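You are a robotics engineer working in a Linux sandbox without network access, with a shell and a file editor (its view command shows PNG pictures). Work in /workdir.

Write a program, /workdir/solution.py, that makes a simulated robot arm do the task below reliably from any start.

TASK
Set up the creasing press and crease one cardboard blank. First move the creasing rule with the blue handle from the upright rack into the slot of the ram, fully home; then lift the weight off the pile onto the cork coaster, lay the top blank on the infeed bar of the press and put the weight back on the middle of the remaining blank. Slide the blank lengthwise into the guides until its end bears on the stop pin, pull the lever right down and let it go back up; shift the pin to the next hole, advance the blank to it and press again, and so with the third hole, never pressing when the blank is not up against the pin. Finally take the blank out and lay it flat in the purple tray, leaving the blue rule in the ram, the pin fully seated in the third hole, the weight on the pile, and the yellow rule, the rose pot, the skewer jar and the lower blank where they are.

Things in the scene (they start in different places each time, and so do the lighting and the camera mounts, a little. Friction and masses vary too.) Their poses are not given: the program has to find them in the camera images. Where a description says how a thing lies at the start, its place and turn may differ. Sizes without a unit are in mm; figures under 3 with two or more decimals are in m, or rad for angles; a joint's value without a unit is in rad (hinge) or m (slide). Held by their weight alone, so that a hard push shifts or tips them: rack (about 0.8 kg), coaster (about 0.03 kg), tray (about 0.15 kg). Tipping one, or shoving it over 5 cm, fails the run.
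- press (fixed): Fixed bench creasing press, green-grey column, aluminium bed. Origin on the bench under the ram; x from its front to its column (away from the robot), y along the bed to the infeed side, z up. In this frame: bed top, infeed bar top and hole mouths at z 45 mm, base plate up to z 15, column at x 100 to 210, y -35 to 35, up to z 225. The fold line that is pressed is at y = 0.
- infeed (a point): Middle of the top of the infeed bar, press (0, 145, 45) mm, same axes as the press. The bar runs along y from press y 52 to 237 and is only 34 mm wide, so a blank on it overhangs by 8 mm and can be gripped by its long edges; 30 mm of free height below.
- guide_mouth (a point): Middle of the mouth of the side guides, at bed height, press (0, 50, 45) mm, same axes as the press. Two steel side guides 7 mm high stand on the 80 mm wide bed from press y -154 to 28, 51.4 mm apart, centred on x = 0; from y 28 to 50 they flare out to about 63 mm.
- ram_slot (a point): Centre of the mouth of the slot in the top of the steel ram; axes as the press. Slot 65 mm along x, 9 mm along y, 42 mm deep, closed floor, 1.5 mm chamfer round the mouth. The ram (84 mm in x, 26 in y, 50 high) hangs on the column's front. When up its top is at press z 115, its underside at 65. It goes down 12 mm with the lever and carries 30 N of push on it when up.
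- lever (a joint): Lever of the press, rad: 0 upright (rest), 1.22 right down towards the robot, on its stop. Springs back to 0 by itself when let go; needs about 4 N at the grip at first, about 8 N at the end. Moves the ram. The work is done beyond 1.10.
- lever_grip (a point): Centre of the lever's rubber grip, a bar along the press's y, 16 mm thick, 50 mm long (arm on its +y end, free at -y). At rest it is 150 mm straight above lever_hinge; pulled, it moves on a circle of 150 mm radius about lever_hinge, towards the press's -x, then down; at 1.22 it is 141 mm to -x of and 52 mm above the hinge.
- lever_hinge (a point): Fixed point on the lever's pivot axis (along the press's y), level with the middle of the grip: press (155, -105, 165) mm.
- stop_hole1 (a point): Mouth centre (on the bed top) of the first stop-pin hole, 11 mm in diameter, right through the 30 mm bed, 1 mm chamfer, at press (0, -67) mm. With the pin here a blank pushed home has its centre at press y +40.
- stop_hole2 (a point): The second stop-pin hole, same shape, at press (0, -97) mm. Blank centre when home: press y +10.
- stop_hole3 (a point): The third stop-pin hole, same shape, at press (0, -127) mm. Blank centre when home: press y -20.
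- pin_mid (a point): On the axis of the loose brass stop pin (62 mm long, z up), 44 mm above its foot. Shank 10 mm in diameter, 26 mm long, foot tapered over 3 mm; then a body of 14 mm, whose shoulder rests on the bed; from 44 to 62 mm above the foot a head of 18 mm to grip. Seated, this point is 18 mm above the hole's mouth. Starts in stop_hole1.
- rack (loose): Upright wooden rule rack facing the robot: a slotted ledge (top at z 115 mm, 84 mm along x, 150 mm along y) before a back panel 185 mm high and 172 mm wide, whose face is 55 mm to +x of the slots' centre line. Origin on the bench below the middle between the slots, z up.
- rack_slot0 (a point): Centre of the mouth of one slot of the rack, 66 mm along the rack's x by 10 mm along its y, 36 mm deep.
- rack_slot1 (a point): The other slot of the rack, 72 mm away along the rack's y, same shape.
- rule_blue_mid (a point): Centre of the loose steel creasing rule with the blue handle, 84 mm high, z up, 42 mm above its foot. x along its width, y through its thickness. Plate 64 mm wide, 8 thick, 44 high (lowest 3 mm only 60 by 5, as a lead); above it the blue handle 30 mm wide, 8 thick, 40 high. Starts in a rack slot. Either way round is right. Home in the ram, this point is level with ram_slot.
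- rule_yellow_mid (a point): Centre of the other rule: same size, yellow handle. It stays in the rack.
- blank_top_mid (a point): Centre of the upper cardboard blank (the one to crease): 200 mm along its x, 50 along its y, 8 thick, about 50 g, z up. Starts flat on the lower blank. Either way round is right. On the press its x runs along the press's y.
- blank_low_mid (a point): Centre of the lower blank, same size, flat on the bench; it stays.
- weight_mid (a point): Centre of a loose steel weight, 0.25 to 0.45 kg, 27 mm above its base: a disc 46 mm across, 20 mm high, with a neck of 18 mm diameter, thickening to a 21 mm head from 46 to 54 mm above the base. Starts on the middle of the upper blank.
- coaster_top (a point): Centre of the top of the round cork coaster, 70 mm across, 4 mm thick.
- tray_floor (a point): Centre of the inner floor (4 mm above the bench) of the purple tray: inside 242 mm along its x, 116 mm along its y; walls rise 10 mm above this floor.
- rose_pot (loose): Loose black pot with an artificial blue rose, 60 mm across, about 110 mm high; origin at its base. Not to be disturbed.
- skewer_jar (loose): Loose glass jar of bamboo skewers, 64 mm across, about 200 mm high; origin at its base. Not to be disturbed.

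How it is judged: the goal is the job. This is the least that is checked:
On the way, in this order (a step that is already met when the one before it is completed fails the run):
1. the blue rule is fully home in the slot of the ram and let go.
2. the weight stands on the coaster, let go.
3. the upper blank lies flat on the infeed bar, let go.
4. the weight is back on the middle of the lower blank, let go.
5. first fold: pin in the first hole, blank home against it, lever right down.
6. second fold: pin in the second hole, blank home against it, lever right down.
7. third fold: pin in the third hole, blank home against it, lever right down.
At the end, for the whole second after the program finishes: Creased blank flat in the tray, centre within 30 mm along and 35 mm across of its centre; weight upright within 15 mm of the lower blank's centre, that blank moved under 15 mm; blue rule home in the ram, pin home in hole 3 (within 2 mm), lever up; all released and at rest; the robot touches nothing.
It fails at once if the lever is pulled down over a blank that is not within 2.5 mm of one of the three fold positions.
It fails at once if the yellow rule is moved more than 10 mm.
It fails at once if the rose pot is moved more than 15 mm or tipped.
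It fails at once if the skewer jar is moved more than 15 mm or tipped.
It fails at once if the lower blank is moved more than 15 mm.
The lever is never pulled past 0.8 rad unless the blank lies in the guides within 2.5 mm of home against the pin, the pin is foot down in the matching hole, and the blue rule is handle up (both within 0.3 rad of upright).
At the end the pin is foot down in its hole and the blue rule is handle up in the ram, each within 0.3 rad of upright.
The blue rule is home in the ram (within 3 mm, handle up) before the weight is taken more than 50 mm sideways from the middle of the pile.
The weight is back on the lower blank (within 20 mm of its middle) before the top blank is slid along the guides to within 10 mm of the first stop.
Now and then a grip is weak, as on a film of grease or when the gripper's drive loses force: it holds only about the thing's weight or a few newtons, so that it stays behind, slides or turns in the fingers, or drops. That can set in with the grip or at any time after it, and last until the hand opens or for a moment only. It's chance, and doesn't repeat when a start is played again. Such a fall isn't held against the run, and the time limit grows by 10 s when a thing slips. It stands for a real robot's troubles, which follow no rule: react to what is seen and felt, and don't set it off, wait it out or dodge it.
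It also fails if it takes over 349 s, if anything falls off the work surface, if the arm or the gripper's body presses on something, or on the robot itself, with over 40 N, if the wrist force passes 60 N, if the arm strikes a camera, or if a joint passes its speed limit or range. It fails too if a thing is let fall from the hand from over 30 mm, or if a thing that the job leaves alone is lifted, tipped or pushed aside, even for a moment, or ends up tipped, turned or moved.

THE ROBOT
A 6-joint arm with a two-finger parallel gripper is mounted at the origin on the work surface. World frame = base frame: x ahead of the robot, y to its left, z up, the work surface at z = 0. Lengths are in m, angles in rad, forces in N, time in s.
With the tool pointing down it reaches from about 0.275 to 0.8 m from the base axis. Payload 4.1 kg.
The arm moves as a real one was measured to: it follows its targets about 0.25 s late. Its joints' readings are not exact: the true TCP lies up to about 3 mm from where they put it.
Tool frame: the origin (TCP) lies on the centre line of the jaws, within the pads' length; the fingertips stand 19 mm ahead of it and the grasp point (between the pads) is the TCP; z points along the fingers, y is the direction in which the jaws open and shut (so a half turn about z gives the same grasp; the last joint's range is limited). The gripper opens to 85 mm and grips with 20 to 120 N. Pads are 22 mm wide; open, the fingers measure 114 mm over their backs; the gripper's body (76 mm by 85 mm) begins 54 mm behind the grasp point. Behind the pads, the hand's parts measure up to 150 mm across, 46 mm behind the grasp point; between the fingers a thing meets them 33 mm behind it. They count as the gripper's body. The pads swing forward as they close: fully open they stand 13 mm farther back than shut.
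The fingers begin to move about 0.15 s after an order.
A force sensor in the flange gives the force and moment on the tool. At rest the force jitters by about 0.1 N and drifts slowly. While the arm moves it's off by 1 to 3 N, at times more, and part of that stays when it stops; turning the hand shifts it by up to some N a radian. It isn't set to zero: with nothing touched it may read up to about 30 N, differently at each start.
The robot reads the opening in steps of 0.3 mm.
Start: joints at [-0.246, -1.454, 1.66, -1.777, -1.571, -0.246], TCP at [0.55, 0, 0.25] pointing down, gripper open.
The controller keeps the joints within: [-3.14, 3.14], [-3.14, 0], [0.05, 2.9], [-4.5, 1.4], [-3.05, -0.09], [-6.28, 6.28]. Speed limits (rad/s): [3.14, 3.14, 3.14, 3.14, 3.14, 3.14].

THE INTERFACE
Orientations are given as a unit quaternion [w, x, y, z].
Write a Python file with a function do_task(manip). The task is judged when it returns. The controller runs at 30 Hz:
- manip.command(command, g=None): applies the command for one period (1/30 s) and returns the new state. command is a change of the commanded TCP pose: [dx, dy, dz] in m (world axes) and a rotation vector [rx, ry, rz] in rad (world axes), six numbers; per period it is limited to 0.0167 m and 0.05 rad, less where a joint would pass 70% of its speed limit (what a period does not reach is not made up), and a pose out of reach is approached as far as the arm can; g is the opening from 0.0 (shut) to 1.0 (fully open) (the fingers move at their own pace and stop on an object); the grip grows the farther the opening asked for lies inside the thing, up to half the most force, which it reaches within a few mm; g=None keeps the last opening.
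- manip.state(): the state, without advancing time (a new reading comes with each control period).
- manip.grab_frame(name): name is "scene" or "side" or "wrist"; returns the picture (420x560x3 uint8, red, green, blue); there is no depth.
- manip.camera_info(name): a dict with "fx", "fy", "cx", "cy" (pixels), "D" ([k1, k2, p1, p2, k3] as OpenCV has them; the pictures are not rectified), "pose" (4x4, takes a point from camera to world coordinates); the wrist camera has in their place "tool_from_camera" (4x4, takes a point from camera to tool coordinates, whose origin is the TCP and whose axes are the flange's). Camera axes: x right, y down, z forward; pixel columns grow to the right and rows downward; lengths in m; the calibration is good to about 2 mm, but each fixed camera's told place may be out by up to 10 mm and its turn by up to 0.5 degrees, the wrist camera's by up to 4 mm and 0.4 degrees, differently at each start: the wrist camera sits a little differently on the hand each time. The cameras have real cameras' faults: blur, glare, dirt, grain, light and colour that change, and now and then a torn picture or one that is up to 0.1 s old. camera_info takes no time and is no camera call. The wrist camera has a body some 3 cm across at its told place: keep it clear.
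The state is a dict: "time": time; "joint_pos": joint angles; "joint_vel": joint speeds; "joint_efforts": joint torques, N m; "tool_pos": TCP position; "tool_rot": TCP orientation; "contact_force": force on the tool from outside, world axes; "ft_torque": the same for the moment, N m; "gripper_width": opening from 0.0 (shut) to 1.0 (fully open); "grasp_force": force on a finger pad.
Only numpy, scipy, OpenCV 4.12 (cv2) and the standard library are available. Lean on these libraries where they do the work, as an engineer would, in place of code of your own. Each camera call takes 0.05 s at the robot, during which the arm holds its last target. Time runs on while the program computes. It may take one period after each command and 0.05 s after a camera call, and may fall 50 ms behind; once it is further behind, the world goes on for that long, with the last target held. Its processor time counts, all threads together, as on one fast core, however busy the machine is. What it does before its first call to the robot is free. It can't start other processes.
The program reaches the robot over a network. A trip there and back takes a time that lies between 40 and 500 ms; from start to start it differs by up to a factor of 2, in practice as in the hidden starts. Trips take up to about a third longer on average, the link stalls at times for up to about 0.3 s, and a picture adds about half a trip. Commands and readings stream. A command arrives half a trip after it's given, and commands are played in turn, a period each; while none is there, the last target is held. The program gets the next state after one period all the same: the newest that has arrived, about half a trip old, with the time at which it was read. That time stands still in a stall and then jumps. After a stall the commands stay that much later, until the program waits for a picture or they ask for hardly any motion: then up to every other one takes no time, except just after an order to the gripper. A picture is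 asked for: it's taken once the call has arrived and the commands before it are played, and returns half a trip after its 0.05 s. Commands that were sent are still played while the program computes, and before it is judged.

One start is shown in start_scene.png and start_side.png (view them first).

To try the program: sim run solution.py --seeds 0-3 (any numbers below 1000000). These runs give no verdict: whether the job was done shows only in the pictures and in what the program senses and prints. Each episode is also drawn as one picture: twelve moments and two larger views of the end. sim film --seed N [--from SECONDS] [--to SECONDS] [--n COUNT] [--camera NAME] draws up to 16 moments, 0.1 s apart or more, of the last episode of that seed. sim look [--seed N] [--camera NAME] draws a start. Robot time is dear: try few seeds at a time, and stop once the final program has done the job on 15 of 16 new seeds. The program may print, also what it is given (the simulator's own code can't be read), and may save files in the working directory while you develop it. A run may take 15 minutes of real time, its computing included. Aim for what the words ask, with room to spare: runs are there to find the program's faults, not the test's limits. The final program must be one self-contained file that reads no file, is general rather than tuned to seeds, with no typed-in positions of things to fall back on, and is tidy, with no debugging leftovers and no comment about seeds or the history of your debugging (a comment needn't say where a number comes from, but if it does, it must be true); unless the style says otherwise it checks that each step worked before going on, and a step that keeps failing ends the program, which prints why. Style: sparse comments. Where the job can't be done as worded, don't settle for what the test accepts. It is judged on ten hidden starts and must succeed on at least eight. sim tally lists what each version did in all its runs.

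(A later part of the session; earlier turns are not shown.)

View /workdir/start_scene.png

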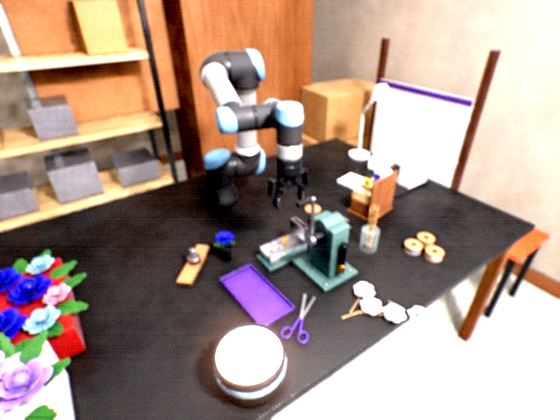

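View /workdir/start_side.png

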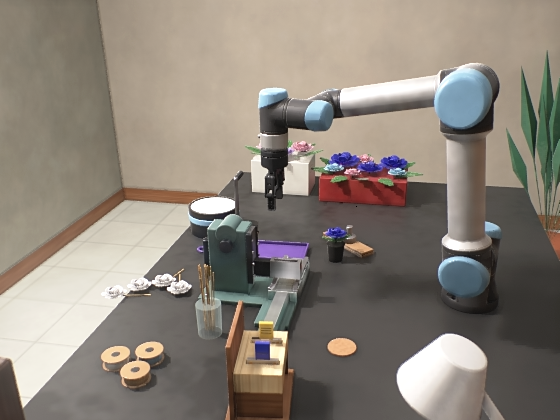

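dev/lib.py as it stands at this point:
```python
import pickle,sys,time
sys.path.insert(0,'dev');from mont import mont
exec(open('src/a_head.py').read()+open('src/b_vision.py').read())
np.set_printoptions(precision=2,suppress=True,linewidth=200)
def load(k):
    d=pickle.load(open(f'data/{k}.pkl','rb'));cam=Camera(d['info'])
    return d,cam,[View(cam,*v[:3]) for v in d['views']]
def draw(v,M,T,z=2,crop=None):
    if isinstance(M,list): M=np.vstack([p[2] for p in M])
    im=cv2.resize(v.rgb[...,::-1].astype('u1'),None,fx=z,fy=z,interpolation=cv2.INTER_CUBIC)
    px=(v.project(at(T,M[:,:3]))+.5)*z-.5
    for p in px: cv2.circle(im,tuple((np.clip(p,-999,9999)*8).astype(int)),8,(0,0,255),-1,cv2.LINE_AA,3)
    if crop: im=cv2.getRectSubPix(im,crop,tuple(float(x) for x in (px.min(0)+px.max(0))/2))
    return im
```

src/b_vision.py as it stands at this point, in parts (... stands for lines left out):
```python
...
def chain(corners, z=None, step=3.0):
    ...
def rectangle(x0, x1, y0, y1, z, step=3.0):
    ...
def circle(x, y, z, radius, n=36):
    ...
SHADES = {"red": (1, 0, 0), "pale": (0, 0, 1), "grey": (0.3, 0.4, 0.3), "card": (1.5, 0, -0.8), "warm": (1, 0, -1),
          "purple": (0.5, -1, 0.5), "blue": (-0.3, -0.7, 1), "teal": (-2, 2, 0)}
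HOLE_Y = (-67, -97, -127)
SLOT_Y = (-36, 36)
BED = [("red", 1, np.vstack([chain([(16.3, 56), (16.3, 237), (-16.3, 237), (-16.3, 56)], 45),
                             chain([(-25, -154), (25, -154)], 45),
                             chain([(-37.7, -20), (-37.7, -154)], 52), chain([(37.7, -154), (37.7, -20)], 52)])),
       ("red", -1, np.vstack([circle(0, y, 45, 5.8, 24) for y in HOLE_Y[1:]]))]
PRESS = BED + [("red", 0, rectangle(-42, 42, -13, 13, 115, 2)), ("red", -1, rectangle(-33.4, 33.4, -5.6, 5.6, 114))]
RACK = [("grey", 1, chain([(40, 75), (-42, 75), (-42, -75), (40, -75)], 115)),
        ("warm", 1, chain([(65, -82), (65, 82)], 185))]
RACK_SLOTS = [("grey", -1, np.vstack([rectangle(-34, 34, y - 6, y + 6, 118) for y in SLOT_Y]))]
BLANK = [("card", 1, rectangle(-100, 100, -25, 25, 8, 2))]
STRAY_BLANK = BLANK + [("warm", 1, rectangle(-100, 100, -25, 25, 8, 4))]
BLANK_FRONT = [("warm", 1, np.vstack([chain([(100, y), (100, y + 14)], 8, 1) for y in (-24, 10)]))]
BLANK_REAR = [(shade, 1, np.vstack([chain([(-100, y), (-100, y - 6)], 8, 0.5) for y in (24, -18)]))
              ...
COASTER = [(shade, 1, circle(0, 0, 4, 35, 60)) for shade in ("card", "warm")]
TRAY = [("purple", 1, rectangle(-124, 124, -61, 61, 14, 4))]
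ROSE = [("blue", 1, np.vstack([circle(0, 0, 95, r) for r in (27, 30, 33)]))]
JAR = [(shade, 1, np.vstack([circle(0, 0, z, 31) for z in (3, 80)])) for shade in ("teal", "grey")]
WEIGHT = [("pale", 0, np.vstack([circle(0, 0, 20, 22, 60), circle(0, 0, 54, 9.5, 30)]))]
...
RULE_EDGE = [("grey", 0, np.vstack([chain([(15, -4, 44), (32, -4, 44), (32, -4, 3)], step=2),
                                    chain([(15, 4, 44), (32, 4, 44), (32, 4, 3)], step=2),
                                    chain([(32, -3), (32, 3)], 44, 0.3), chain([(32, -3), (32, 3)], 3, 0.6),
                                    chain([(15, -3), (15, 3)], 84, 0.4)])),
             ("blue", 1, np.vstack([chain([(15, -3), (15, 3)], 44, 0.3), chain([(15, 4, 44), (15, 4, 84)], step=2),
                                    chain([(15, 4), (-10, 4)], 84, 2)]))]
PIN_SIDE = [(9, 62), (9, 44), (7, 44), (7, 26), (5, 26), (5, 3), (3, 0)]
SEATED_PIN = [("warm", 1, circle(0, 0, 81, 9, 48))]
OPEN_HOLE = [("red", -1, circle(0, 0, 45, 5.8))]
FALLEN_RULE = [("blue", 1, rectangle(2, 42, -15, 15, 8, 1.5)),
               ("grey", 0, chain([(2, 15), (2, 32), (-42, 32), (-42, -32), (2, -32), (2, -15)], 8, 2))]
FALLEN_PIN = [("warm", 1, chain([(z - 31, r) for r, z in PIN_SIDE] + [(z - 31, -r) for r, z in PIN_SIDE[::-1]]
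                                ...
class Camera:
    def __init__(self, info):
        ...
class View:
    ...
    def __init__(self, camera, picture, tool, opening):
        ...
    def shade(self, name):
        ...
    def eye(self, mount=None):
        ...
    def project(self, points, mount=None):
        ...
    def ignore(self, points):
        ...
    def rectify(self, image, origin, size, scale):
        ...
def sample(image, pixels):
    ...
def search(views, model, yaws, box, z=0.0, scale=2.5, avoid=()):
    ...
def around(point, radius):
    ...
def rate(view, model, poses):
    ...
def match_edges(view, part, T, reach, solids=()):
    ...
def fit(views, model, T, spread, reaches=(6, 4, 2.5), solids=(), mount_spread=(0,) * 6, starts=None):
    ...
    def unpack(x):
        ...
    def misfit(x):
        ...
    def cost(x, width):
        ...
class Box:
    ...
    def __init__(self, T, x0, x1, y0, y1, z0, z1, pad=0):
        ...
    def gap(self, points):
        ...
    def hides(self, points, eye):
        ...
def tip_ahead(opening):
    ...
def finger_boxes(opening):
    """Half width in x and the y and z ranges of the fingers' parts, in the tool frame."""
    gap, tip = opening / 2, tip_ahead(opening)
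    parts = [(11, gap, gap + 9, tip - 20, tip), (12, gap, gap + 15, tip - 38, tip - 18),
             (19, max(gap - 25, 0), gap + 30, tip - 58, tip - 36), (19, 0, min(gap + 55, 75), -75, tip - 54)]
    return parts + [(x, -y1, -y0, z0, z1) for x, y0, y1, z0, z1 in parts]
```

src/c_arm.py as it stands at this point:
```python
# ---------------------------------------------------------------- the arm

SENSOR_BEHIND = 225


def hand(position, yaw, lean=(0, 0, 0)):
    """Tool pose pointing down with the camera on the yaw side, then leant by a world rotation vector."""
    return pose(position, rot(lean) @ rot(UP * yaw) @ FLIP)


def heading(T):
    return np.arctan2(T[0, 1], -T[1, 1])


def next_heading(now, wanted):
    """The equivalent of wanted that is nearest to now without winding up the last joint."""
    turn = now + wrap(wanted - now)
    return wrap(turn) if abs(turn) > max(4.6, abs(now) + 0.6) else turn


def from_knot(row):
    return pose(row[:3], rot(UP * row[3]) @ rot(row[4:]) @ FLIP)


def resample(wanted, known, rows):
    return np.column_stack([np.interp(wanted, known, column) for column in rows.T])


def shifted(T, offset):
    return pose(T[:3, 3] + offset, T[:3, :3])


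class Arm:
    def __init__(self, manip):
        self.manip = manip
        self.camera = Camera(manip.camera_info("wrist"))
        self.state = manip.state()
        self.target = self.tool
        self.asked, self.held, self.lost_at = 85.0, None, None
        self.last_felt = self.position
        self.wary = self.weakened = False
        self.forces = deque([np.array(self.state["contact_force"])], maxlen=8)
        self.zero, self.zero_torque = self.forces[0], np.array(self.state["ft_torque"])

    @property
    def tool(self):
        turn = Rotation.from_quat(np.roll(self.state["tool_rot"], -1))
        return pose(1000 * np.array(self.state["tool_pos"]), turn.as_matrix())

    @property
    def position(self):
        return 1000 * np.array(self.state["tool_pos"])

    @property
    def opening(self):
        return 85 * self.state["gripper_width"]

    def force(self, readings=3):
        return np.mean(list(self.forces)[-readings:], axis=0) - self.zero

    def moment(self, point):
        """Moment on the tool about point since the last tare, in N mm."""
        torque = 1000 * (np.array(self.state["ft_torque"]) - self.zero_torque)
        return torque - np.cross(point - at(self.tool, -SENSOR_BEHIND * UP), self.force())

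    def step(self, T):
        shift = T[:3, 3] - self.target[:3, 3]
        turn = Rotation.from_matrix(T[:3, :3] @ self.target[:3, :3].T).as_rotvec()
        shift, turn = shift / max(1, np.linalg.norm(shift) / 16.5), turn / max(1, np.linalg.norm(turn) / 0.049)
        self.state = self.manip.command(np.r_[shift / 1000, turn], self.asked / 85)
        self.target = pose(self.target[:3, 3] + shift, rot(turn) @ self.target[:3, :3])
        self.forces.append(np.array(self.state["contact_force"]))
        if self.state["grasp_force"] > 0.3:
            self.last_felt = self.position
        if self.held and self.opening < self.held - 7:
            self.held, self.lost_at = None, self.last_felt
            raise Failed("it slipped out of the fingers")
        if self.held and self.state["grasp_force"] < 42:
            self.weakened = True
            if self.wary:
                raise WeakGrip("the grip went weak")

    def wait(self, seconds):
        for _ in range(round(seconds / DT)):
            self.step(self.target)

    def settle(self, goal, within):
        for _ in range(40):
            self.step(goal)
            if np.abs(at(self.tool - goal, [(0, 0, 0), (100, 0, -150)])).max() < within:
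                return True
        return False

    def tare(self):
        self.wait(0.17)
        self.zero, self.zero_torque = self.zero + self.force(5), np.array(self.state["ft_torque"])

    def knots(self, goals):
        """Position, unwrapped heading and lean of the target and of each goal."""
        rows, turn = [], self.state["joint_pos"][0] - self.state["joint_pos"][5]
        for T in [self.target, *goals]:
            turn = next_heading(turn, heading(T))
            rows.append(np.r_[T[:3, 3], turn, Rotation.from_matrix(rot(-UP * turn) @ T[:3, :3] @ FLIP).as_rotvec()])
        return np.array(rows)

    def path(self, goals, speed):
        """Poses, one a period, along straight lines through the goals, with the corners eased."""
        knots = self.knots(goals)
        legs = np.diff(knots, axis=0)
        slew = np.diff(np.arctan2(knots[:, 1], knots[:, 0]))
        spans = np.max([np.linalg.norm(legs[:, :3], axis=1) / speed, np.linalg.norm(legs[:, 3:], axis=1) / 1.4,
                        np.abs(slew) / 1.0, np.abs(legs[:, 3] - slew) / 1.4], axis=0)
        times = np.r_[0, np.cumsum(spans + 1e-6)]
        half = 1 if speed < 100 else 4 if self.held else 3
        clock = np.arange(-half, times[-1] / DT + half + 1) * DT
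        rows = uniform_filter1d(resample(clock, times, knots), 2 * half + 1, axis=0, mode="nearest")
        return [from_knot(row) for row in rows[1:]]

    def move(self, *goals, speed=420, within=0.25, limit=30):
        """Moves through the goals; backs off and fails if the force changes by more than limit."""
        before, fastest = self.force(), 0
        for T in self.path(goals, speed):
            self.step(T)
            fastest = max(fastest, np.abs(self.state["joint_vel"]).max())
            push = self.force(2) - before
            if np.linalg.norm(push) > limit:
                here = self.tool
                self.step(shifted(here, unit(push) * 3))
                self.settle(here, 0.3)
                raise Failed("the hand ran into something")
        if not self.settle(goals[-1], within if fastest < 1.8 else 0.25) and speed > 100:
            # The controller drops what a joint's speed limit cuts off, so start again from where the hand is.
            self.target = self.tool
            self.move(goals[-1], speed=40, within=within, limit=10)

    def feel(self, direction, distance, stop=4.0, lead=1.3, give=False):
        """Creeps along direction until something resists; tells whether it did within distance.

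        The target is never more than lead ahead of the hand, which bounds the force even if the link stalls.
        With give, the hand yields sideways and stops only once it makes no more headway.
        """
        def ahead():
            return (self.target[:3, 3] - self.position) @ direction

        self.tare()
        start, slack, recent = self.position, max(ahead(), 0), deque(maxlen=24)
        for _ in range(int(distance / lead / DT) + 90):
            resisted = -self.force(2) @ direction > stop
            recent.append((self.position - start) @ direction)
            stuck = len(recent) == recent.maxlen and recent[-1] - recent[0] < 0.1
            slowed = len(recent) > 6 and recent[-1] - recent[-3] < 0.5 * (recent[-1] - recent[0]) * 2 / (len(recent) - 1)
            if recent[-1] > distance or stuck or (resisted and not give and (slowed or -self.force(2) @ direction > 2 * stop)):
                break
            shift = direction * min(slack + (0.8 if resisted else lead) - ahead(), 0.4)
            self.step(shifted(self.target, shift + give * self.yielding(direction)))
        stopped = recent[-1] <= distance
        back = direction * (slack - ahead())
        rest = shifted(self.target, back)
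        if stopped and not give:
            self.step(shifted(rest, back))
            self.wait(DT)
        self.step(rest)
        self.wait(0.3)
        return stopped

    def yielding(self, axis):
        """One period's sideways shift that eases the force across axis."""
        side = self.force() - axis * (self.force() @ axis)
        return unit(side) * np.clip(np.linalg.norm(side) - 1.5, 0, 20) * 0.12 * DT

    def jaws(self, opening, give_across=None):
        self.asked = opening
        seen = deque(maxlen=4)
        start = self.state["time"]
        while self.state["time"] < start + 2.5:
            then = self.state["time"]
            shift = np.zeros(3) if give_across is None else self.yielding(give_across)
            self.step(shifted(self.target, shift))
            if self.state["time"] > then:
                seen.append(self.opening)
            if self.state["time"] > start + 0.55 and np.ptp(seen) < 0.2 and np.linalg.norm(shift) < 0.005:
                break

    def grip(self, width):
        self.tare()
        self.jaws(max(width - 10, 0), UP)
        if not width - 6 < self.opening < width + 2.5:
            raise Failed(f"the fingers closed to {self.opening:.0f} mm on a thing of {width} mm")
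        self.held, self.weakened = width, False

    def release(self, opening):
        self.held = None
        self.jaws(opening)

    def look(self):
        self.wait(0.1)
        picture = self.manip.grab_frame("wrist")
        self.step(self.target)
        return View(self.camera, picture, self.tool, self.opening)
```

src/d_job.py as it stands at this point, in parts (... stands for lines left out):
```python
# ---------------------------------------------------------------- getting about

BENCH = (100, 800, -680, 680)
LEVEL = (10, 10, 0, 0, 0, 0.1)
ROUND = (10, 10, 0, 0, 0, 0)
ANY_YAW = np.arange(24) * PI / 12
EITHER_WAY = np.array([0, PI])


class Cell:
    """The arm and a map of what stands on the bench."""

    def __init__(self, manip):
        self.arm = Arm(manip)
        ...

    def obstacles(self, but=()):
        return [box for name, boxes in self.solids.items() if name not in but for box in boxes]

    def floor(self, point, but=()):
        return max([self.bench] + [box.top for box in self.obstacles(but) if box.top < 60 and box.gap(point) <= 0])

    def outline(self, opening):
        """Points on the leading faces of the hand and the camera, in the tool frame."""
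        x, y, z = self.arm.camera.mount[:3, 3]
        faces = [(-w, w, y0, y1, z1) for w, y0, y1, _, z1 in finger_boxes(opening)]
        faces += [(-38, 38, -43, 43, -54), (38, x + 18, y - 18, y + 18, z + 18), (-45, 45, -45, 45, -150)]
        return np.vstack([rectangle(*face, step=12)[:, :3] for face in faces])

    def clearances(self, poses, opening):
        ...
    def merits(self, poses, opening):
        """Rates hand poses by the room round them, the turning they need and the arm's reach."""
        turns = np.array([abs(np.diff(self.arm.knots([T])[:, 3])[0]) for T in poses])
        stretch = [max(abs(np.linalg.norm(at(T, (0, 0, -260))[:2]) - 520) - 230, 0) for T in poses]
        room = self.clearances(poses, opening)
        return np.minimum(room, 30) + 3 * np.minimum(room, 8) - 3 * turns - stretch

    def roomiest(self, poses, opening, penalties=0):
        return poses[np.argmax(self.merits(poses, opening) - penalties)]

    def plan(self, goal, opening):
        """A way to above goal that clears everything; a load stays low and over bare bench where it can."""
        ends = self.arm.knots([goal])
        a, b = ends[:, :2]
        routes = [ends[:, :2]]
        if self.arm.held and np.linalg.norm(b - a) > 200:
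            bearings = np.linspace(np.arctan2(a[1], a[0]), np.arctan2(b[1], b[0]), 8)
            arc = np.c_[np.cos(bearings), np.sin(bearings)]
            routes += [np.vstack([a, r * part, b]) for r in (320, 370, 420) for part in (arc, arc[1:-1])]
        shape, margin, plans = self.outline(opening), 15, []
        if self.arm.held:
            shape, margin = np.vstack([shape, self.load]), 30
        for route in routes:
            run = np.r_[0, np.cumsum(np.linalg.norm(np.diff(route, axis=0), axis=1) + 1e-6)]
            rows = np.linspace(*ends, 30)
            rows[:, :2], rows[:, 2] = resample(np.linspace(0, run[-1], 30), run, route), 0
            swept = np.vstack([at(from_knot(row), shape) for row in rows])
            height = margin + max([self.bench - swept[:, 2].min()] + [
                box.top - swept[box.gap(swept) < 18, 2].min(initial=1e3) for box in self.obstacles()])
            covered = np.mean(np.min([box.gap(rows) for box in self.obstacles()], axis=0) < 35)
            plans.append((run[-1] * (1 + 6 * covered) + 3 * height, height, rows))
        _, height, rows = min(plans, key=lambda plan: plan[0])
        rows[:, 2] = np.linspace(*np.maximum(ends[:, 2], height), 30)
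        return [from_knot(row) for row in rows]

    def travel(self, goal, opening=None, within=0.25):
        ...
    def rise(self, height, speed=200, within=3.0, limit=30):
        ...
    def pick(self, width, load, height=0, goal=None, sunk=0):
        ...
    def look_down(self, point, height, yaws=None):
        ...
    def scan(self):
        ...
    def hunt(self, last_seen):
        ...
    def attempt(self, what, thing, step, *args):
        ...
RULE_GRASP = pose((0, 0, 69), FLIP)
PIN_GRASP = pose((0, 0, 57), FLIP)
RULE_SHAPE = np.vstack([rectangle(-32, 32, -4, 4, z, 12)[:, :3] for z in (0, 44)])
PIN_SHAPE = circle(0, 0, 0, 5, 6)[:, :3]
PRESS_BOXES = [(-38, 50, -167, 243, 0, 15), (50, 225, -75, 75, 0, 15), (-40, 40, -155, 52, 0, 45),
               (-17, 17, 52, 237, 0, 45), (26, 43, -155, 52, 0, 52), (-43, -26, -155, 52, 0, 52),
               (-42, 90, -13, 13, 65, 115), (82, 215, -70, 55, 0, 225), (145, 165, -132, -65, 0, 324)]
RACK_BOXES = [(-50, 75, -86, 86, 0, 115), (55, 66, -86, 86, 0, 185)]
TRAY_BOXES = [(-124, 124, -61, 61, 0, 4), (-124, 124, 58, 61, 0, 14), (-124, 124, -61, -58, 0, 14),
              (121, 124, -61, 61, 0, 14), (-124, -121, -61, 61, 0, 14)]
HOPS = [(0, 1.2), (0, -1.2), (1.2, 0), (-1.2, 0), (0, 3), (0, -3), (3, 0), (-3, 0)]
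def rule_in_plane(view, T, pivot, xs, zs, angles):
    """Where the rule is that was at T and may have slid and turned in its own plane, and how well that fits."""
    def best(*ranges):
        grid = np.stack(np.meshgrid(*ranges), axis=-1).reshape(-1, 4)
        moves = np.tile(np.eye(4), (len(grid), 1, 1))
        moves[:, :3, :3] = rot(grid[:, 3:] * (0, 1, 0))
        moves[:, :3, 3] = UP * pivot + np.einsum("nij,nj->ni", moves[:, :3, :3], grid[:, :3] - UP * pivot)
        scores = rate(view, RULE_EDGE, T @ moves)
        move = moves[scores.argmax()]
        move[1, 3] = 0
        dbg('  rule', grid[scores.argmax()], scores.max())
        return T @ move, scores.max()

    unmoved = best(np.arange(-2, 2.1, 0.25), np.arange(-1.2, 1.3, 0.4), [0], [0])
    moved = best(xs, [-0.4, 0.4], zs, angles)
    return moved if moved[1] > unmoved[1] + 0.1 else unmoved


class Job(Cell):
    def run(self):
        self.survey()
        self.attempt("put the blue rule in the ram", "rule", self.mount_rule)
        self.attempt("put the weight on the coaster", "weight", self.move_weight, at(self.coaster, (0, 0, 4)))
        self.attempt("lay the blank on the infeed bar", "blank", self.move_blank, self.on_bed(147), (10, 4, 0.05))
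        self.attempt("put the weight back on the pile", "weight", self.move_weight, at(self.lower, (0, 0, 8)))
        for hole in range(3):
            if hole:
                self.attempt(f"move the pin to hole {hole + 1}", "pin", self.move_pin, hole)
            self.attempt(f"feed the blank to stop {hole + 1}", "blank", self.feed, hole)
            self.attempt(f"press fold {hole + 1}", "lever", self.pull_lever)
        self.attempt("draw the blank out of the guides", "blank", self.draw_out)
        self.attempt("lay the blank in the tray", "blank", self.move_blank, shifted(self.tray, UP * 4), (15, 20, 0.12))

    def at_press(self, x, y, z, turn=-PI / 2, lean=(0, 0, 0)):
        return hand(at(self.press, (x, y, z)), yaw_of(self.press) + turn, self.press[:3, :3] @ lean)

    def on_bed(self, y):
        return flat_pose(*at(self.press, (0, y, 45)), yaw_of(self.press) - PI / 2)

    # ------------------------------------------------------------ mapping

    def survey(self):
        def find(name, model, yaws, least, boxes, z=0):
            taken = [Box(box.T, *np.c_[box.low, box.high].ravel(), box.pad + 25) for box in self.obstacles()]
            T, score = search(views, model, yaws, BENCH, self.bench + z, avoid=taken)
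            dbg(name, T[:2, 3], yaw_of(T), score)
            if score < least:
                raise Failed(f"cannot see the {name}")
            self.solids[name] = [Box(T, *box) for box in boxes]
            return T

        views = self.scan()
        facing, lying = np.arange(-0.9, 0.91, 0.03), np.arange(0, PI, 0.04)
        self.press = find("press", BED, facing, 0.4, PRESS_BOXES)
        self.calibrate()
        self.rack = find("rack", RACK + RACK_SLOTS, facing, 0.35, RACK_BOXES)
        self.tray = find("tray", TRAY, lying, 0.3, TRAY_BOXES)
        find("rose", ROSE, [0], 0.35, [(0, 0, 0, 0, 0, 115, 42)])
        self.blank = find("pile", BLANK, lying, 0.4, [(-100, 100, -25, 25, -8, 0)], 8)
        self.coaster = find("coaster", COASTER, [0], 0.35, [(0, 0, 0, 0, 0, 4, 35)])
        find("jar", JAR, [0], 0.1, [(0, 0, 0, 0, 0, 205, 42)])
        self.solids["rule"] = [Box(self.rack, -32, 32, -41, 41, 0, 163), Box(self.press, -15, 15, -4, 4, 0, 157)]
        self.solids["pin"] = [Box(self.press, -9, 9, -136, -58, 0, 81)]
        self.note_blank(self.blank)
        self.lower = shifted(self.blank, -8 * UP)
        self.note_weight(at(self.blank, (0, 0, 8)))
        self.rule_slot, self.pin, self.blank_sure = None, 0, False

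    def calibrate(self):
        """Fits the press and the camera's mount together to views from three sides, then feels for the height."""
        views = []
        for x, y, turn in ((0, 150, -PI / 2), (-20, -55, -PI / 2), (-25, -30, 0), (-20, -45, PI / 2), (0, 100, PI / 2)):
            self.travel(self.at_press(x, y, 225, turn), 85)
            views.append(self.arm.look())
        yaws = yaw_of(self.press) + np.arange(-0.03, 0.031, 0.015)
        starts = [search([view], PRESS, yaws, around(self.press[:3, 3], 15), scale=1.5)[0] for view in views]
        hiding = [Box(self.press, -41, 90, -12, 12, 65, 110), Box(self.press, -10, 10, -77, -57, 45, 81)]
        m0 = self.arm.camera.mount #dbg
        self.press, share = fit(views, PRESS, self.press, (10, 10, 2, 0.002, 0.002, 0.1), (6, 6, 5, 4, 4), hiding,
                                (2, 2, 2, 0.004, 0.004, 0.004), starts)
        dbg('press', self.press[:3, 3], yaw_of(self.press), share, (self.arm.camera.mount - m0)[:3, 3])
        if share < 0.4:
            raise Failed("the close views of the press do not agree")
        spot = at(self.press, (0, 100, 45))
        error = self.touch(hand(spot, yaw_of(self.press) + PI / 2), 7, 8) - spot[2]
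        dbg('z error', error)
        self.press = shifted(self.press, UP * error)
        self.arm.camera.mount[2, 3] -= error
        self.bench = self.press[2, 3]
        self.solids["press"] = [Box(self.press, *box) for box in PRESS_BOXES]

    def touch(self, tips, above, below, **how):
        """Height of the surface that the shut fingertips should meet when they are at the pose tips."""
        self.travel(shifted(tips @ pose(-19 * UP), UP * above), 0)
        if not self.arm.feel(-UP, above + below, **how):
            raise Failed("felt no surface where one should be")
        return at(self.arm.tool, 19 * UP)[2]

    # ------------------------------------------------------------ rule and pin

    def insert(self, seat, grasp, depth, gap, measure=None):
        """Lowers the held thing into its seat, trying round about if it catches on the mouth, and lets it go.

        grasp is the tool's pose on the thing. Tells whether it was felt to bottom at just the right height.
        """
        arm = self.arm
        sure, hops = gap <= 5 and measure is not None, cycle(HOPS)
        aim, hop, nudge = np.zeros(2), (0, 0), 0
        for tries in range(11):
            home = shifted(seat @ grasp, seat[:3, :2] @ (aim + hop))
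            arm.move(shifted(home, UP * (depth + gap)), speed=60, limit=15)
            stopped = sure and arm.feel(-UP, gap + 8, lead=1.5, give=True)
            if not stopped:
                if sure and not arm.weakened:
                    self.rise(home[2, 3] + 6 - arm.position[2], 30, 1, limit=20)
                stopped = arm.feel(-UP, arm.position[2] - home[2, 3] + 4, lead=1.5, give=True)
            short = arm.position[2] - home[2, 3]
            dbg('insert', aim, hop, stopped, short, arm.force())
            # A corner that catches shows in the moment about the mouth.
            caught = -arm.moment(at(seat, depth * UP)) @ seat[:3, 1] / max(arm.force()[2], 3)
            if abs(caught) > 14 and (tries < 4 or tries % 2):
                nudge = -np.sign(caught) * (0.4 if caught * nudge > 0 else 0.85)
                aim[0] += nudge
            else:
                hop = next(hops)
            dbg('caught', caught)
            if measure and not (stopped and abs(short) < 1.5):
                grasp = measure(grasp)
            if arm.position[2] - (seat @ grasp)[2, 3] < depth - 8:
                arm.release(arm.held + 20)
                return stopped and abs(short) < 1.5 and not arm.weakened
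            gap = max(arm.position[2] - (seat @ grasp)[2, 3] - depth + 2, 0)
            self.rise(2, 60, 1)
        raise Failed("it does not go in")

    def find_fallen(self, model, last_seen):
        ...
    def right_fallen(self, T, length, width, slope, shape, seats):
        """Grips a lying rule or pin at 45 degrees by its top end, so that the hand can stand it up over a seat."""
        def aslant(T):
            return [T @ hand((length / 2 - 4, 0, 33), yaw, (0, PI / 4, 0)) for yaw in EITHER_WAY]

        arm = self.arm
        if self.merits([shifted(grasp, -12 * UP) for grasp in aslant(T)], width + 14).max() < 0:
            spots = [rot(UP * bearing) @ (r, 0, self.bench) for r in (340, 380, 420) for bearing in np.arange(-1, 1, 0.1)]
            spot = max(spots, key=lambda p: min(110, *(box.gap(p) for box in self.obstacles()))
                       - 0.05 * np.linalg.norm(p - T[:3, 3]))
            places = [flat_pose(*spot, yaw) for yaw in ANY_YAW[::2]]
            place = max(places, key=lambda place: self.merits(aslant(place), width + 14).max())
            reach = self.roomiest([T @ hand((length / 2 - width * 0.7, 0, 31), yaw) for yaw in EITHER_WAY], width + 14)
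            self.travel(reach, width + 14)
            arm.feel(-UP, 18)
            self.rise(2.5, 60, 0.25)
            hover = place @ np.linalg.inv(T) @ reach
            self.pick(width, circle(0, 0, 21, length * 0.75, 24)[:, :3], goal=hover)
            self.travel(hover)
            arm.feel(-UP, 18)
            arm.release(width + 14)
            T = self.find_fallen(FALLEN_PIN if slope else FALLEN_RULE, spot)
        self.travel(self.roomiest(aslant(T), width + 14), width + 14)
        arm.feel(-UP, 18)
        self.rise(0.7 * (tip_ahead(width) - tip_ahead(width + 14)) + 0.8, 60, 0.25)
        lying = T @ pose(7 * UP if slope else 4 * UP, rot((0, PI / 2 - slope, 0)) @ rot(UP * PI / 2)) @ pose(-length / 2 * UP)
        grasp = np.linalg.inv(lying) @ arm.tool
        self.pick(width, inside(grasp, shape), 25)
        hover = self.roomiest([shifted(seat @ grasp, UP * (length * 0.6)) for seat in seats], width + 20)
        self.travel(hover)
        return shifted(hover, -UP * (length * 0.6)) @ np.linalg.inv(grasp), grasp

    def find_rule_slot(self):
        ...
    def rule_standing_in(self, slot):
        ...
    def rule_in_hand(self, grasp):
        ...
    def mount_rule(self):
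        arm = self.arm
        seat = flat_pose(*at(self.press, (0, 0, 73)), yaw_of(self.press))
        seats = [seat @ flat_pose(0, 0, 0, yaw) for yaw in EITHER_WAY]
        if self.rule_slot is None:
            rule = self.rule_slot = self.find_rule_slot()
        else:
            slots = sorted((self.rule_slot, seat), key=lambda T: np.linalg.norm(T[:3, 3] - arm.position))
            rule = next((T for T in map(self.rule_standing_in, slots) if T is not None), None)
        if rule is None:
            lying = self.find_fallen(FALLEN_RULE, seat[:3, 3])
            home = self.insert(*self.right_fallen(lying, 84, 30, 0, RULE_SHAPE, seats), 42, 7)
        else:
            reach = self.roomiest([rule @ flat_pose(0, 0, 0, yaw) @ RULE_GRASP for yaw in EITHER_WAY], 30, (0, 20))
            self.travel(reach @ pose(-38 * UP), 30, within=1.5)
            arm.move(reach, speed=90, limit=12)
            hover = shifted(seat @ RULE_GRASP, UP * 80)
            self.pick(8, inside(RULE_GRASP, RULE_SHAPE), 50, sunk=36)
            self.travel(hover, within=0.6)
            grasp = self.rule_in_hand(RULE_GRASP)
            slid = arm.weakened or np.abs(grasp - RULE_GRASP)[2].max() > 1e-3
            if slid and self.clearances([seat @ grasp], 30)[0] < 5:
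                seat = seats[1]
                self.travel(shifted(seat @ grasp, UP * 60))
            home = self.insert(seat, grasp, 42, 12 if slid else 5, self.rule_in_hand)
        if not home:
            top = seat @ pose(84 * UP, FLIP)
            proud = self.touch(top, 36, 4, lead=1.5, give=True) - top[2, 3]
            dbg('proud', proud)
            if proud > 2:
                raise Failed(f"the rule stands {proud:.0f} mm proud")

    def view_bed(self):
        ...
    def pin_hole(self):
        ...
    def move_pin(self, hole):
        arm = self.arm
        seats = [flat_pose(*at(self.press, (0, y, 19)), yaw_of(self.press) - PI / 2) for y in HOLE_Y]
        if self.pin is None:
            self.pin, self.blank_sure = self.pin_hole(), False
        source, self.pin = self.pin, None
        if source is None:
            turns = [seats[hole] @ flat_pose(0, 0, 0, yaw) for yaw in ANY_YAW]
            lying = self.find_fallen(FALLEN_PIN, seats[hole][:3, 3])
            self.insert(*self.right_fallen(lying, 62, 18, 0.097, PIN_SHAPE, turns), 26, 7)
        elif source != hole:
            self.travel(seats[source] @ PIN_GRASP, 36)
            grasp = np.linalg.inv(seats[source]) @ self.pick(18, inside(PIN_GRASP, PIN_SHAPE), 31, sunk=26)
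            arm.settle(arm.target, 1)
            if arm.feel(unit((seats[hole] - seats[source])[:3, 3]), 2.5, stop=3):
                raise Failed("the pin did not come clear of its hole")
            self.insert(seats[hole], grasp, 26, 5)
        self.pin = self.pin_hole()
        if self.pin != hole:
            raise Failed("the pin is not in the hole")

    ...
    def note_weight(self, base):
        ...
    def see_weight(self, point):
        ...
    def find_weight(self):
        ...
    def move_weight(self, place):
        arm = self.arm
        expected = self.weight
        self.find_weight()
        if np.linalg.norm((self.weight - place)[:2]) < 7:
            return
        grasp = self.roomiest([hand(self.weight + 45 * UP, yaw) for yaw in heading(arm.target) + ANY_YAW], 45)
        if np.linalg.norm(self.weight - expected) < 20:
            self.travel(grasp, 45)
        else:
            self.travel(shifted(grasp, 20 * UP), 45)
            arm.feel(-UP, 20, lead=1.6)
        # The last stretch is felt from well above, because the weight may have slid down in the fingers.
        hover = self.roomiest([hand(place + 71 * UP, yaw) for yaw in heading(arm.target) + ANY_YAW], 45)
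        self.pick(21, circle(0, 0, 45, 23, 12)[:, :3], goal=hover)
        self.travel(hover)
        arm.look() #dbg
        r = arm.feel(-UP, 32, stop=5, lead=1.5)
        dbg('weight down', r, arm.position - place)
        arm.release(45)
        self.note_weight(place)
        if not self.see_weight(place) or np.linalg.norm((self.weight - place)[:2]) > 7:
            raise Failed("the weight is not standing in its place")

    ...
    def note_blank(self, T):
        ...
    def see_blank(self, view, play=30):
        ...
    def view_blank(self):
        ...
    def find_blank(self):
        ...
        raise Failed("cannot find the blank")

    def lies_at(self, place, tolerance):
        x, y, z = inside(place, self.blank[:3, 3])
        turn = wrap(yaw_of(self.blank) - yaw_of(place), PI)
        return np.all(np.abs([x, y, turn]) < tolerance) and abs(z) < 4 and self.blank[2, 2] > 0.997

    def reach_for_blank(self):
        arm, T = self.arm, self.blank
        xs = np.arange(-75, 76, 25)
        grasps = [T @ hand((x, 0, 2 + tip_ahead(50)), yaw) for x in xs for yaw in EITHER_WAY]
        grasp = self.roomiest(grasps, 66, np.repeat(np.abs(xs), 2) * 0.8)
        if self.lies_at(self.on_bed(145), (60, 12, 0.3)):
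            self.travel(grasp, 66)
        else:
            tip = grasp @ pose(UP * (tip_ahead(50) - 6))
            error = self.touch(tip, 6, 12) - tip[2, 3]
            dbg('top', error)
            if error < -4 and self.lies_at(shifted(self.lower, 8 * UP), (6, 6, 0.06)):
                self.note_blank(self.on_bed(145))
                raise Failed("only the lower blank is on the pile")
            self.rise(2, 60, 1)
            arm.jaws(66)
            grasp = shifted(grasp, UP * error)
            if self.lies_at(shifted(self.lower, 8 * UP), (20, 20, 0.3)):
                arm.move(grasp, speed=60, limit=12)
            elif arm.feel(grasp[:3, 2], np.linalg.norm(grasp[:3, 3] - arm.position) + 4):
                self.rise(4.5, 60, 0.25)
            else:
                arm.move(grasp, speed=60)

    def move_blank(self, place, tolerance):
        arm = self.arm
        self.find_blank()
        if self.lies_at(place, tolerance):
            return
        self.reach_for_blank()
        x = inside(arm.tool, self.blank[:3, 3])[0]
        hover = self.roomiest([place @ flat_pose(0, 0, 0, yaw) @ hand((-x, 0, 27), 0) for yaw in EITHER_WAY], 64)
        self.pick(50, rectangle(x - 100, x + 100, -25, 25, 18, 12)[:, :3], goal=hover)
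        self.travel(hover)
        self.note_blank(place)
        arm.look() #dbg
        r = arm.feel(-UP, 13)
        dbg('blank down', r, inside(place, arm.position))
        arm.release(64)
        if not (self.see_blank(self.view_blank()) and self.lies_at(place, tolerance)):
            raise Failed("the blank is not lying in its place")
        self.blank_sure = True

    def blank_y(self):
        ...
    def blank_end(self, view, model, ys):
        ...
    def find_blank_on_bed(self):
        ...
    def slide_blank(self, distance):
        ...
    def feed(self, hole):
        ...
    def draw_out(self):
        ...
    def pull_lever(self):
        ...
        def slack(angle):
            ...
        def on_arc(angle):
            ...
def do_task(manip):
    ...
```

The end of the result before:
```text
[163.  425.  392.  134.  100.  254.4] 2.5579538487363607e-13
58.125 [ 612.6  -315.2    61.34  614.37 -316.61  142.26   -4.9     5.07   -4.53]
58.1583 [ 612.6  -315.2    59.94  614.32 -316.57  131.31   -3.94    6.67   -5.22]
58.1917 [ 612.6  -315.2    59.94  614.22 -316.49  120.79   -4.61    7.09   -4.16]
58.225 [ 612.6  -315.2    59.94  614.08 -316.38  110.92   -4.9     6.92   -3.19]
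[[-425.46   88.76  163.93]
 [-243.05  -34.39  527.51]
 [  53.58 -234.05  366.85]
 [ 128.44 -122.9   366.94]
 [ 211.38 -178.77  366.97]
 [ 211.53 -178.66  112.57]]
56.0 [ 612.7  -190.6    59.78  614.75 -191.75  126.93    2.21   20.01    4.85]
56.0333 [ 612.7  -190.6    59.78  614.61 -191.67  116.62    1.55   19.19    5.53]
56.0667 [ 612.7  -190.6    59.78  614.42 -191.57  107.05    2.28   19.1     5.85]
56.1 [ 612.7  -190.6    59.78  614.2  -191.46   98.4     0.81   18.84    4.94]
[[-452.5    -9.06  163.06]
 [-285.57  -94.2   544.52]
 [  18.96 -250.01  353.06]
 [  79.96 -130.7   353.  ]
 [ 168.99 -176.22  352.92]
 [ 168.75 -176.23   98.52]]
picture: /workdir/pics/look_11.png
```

```bash
cd /workdir; python3 - <<'E'
exec(open('dev/ed.py').read())
e=Ed('src/b_vision.py')
e.span('    parts = [(11','    return parts','''    parts = [(11, gap, gap + 9, tip - 20, tip), (12, gap, gap + 17, tip - 42, tip - 16),
             (19, max(gap - 25, 0), gap + 33, tip - 62, tip - 40), (19, 0, 72, -80, -58)]
''').w()
e=Ed('src/c_arm.py')
e.r('class Arm:','''def lowest(T, opening):
    """Height of the lowest corner of the pads."""
    return T[2, 3] + tip_ahead(opening) * T[2, 2] - 11 * abs(T[2, 0])


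def wrist_links(T):
    """Centres of balls that fill the wrist and the end of the forearm, and how far the arm is stretched."""
    outer = at(T, -254 * UP)
    bearing = np.arctan2(outer[1], outer[0]) - np.arcsin(min(134 / np.linalg.norm(outer[:2]), 1))
    out, axis = np.array([[np.cos(bearing), np.sin(bearing), 0], [-np.sin(bearing), np.cos(bearing), 0]])
    inner = outer + 100 * unit(np.cross(axis, T[:3, 2]))
    forearm = inner - 134 * axis
    links = [(at(T, -190 * UP), outer), (outer, inner), (inner + 25 * axis, inner - 60 * axis),
             (inner - 80 * axis, forearm - 25 * axis), (forearm, forearm - 100 * out)]
    steps = np.linspace(0, 1, 5)[:, None]
    return np.vstack([a + steps * (b - a) for a, b in links]), np.linalg.norm(forearm - 163 * UP)


class Arm:''').r('SENSOR_BEHIND = 225\n','SENSOR_BEHIND = 225\nLINK_RADIUS = 46\n').w()
e=Ed('src/d_job.py')
e.span('    def outline','    def roomiest','''    def body(self, poses, opening, load=()):
        """Balls that outline the hand, the camera, a load and the wrist in each pose: centres and radii."""
        x, y, z = self.arm.camera.mount[:3, 3]
        faces = [(-w, w, y0, y1, z1) for w, y0, y1, _, z1 in finger_boxes(opening)]
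        faces += [(-38, 38, -43, 43, -54), (-38, 38, -43, 43, -100), (-40, 40, -40, 40, -145)]
        shape = np.vstack([rectangle(*face, step=12)[:, :3] for face in faces] + [*load, (x - 25, y, z), (x, y, z)])
        centres = np.array([np.vstack([at(T, shape), wrist_links(T)[0]]) for T in poses])
        return centres, np.repeat([0, 24, LINK_RADIUS], [len(shape) - 2, 2, centres.shape[1] - len(shape)])

    def clearances(self, poses, opening):
        centres, radii = self.body(poses, opening)
        room = np.full(len(poses), np.inf)
        for box in self.obstacles([self.handling]):
            if box.top > min(centres[..., 2].min() + 14, 100):
                gap, above = box.gap(centres), centres[..., 2] - box.top
                distance = np.where((gap > 0) & (above > 0), np.hypot(gap, above), np.maximum(gap, above))
                room = np.minimum(room, (distance - radii).min(axis=1))
        return room

    def merits(self, poses, opening):
        """Rates hand poses by the room round them, the turning they need and the arm's reach.

        Unmapped clutter may stand outside the area that the mapped things span, so a low camera is kept within it.
        """
        corners = [at(box.T, (x, y, 0))[:2] for box in self.obstacles()
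                   for x in (box.low[0], box.high[0]) for y in (box.low[1], box.high[1])]
        area = cv2.convexHull(np.float32(corners + [(0, 0)]))
        now = self.arm.knots([])[0, 3]
        costs = []
        for T in poses:
            x, y, z = at(T, self.arm.camera.mount[:3, 3])
            astray = np.clip(-cv2.pointPolygonTest(area, (x, y), True), 0, max(200 - z, 0))
            stretch = max(abs(wrist_links(T)[1] - 510) - 270, 0)
            costs.append(3 * abs(next_heading(now, heading(T)) - now) + 0.3 * astray + stretch)
        room = self.clearances(poses, opening)
        return np.minimum(room, 25) + 4 * np.minimum(room, 12) - costs

''')
e.r('''    def plan(self''','''    def transfer(self, sources, places, grasps, penalties, opening):
        """Hand poses for picking up and setting down, by the grasp that suits both ends best."""
        picks, puts = ([T @ grasp for grasp in grasps for T in ends] for ends in (sources, places))
        first, second = (self.merits(poses, opening).reshape(len(grasps), -1) for poses in (picks, puts))
        best = np.argmax(first.max(axis=1) + second.max(axis=1) - penalties)
        dbg('grasp', grasps[best][0, 2:], first[best].max(), second[best].max())
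        return sources[first[best].argmax()] @ grasps[best], [T @ grasps[best] for T in places]

    def plan(self''')
e.span('        shape, margin, plans =','        for route in routes','''        load, margin = ([self.load], 30) if self.arm.held else ((), 15)
        plans = []
''')
e.span('            swept = np.vstack','            covered =','''            centres, radii = self.body([from_knot(row) for row in rows], opening, load)
            depths = radii - centres[..., 2]
            height = margin + max([self.bench + depths.max()] + [
                box.top + depths[box.gap(centres) < radii + 14].max(initial=-1e3) for box in self.obstacles()])
''')
e.r('[0] < -8:','[0] < -15:').r('(0, 0, 0, 0, 0, 115, 42)','(0, 0, 0, 0, 0, 113, 37)')
e.span('    def touch(self','    # ------------------------------------------------------------ rule and pin','''    def touch(self, T, level, above, below, **how):
        """How much higher than level the surface under the hand pose T is, felt with the shut fingertips."""
        self.travel(shifted(T, UP * (level + above - lowest(T, 0))), 0)
        if not self.arm.feel(-UP, above + below, **how):
            raise Failed("felt no surface where one should be")
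        return lowest(self.arm.tool, 0) - level

''')
e.r('PI / 2), 7, 8) - spot[2]','PI / 2), spot[2], 7, 8)')
e.span('            top = seat @ pose','            dbg(\'proud','            proud = self.touch(seat @ RULE_GRASP, seat[2, 3] + 84, 36, 4, lead=1.5, give=True)\n')
e.span('        grasp = self.roomiest([hand(self.weight','        if np.linalg.norm(self.weight - expected','''        grasps = [hand(45 * UP, 0, (0, lean, 0)) for lean in LEANS]
        sources, places = ([flat_pose(*point, yaw) for yaw in heading(arm.target) + ANY_YAW] for point in (self.weight, place))
        grasp, puts = self.transfer(sources, places, grasps, 50 * np.abs(LEANS), 45)
''')
e.r('self.roomiest([hand(place + 71 * UP, yaw) for yaw in heading(arm.target) + ANY_YAW], 45)','shifted(self.roomiest(puts, 45), 26 * UP)')
e.r('EITHER_WAY = np.array([0, PI])','EITHER_WAY = np.array([0, PI])\nLEANS = np.arange(-4, 5) * 0.16')
e.span('    def reach_for_blank','        self.note_blank(place)','''    def reach_for_blank(self, grasp):
        """Brings the pads beside the blank, just above whatever it lies on."""
        arm = self.arm
        if self.lies_at(self.on_bed(145), (60, 12, 0.3)):
            return self.travel(grasp, 66)
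        on_pile = self.lies_at(shifted(self.lower, 8 * UP), (20, 8, 0.1))
        error = self.touch(grasp, lowest(grasp, 50) + 6, 6, 12)
        dbg('top', error)
        if on_pile and error < -5:
            self.note_blank(self.on_bed(145))
            raise Failed("only the lower blank is on the pile")
        self.rise(2, 60, 1)
        arm.jaws(66)
        grasp = shifted(grasp, UP * error)
        if on_pile:
            arm.move(grasp, speed=60, limit=12)
        elif arm.feel(-UP, arm.position[2] - grasp[2, 3]):
            self.rise(3, 60, 0.25)

    def move_blank(self, place, tolerance):
        arm = self.arm
        self.find_blank()
        if self.lies_at(place, tolerance):
            return
        options = [(x, lean) for x in range(-75, 76, 25) for lean in LEANS]
        grasps = [hand((x + 10 * np.sin(lean), 0, 0), 0, (0, lean, 0)) for x, lean in options]
        grasps = [shifted(G, UP * (2 - lowest(G, 50))) for G in grasps]
        sources, places = ([T @ flat_pose(0, 0, 0, yaw) for yaw in EITHER_WAY] for T in (self.blank, place))
        grasp, puts = self.transfer(sources, places, grasps, np.abs(options) @ (0.45, 60), 66)
        self.reach_for_blank(grasp)
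        hover = shifted(self.roomiest(puts, 64), 9 * UP)
        self.pick(50, inside(grasp, at(self.blank, rectangle(-100, 100, -25, 25, 0, 12)[:, :3])), goal=hover)
        self.travel(hover)
''')
e.r('self.travel(seats[source] @ PIN_GRASP, 36)','self.travel(seats[source] @ PIN_GRASP, 32)').r('arm.release(arm.held + 20)','arm.release(arm.held + 16)')
e.r('width + 14).max() < 0:','width + 14).max() < 10:')
e.w()
E
cat src/*.py > /tmp/p.py; . dev/fn.sh; inj 11 '[]' 'back on' '["rule"]';  inj 13 '[]' 'back on' '["rule"]'
```

```text
seed 11: ran (121.72 s, 3.7 s of it while the program computed)
  peaks (forces smoothed over 0.04 s; joint_speed as a share of its limit): {'wrist_N': 28.53, 'joint_speed': 0.64}
  printed:
      24.7 z error 0.38
      24.7 rack [575. 380.] -0.03 0.76
      24.7 rose [337.5   5. ] 0.0 0.88
      24.7 pile [ 617.5 -312.5] 2.72 0.91
      24.7 coaster [487.5 220. ] 0.0 0.92
      31.1 weight [ 611.9  -313.8    14.94] [-5.6 -1.3  0. ] 0.74
      31.1 grasp [0.46 0.  ] 73.0 73.0
      46.9 weight down True [ 0.09  0.01 45.96]
      49.1 weight [486.9  220.7    2.94] [-0.6  0.7  0. ] 0.75
      57.1 blank [ 618.07 -314.21    6.94] [-1.22  1.33  0.  ] 0.0 1.0
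      57.1 grasp [  0.31 -28.15] 72.78 52.8
      61.5 top -2.06
      82.4 blank down True [-28.12   0.09  19.87]
      84.9 blank [429.33  24.65  43.89] [0.07 0.77 0.  ] 0.0 1.0
      86.6 weight [486.6  222.1    2.94] [-0.3  1.4  0. ] 0.76
      86.6 grasp [-0.46  0.  ] 73.0 71.43
    91 s: the grip went weak
     114.9 weight down True [ 0.07 -0.03 44.79]
     119.4 weight [ 617.6  -313.1     6.94] [ 0.1 -0.6 -0. ] 0.73
    gave up: test over
seed 11 drawn, picture: /workdir/pics/film_32_11.png
1 run
seed 13: ran (98.45 s, 3.54 s of it while the program computed)
  peaks (forces smoothed over 0.04 s; joint_speed as a share of its limit): {'wrist_N': 24.79, 'joint_speed': 0.47}
  printed:
      25.1 z error -1.21
      25.1 rack [560. 365.] -0.42 0.73
      25.1 rose [ 310. -210.] 0.0 0.87
      25.1 pile [ 610. -195.] 0.44 0.9
      25.1 coaster [360. 240.] 0.0 0.94
      31.4 weight [ 613.4  -190.6    14.79] [3.4 4.4 0. ] 0.87
      31.4 grasp [0.31 0.  ] 59.77 73.0
      49.0 weight down True [ 0.09  0.01 45.95]
      51.2 weight [361.7  239.7    2.79] [ 1.7 -0.3  0. ] 0.8
      54.7 blank [ 610.51 -194.05    6.79] [0.87 0.64 0.  ] 0.01 1.0
      54.7 grasp [  0. -50.] 69.61 69.73
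      58.7 top -0.28
      71.9 blank down True [50.01  0.1  18.48]
      74.4 blank [459.08 137.86  43.82] [0.29 0.8  0.  ] 0.0 1.0
      75.9 weight [361.4  239.4    2.79] [-0.3 -0.3  0. ] 0.75
      75.9 grasp [0.16 0.  ] 73.0 57.9
      92.6 weight down True [ 0.05 -0.03 44.54]
      96.2 weight [ 610.7  -195.3     6.79] [ 0.7 -0.3  0. ] 0.87
    gave up: test over
seed 13 drawn, picture: /workdir/pics/film_33_13.png
1 run
```

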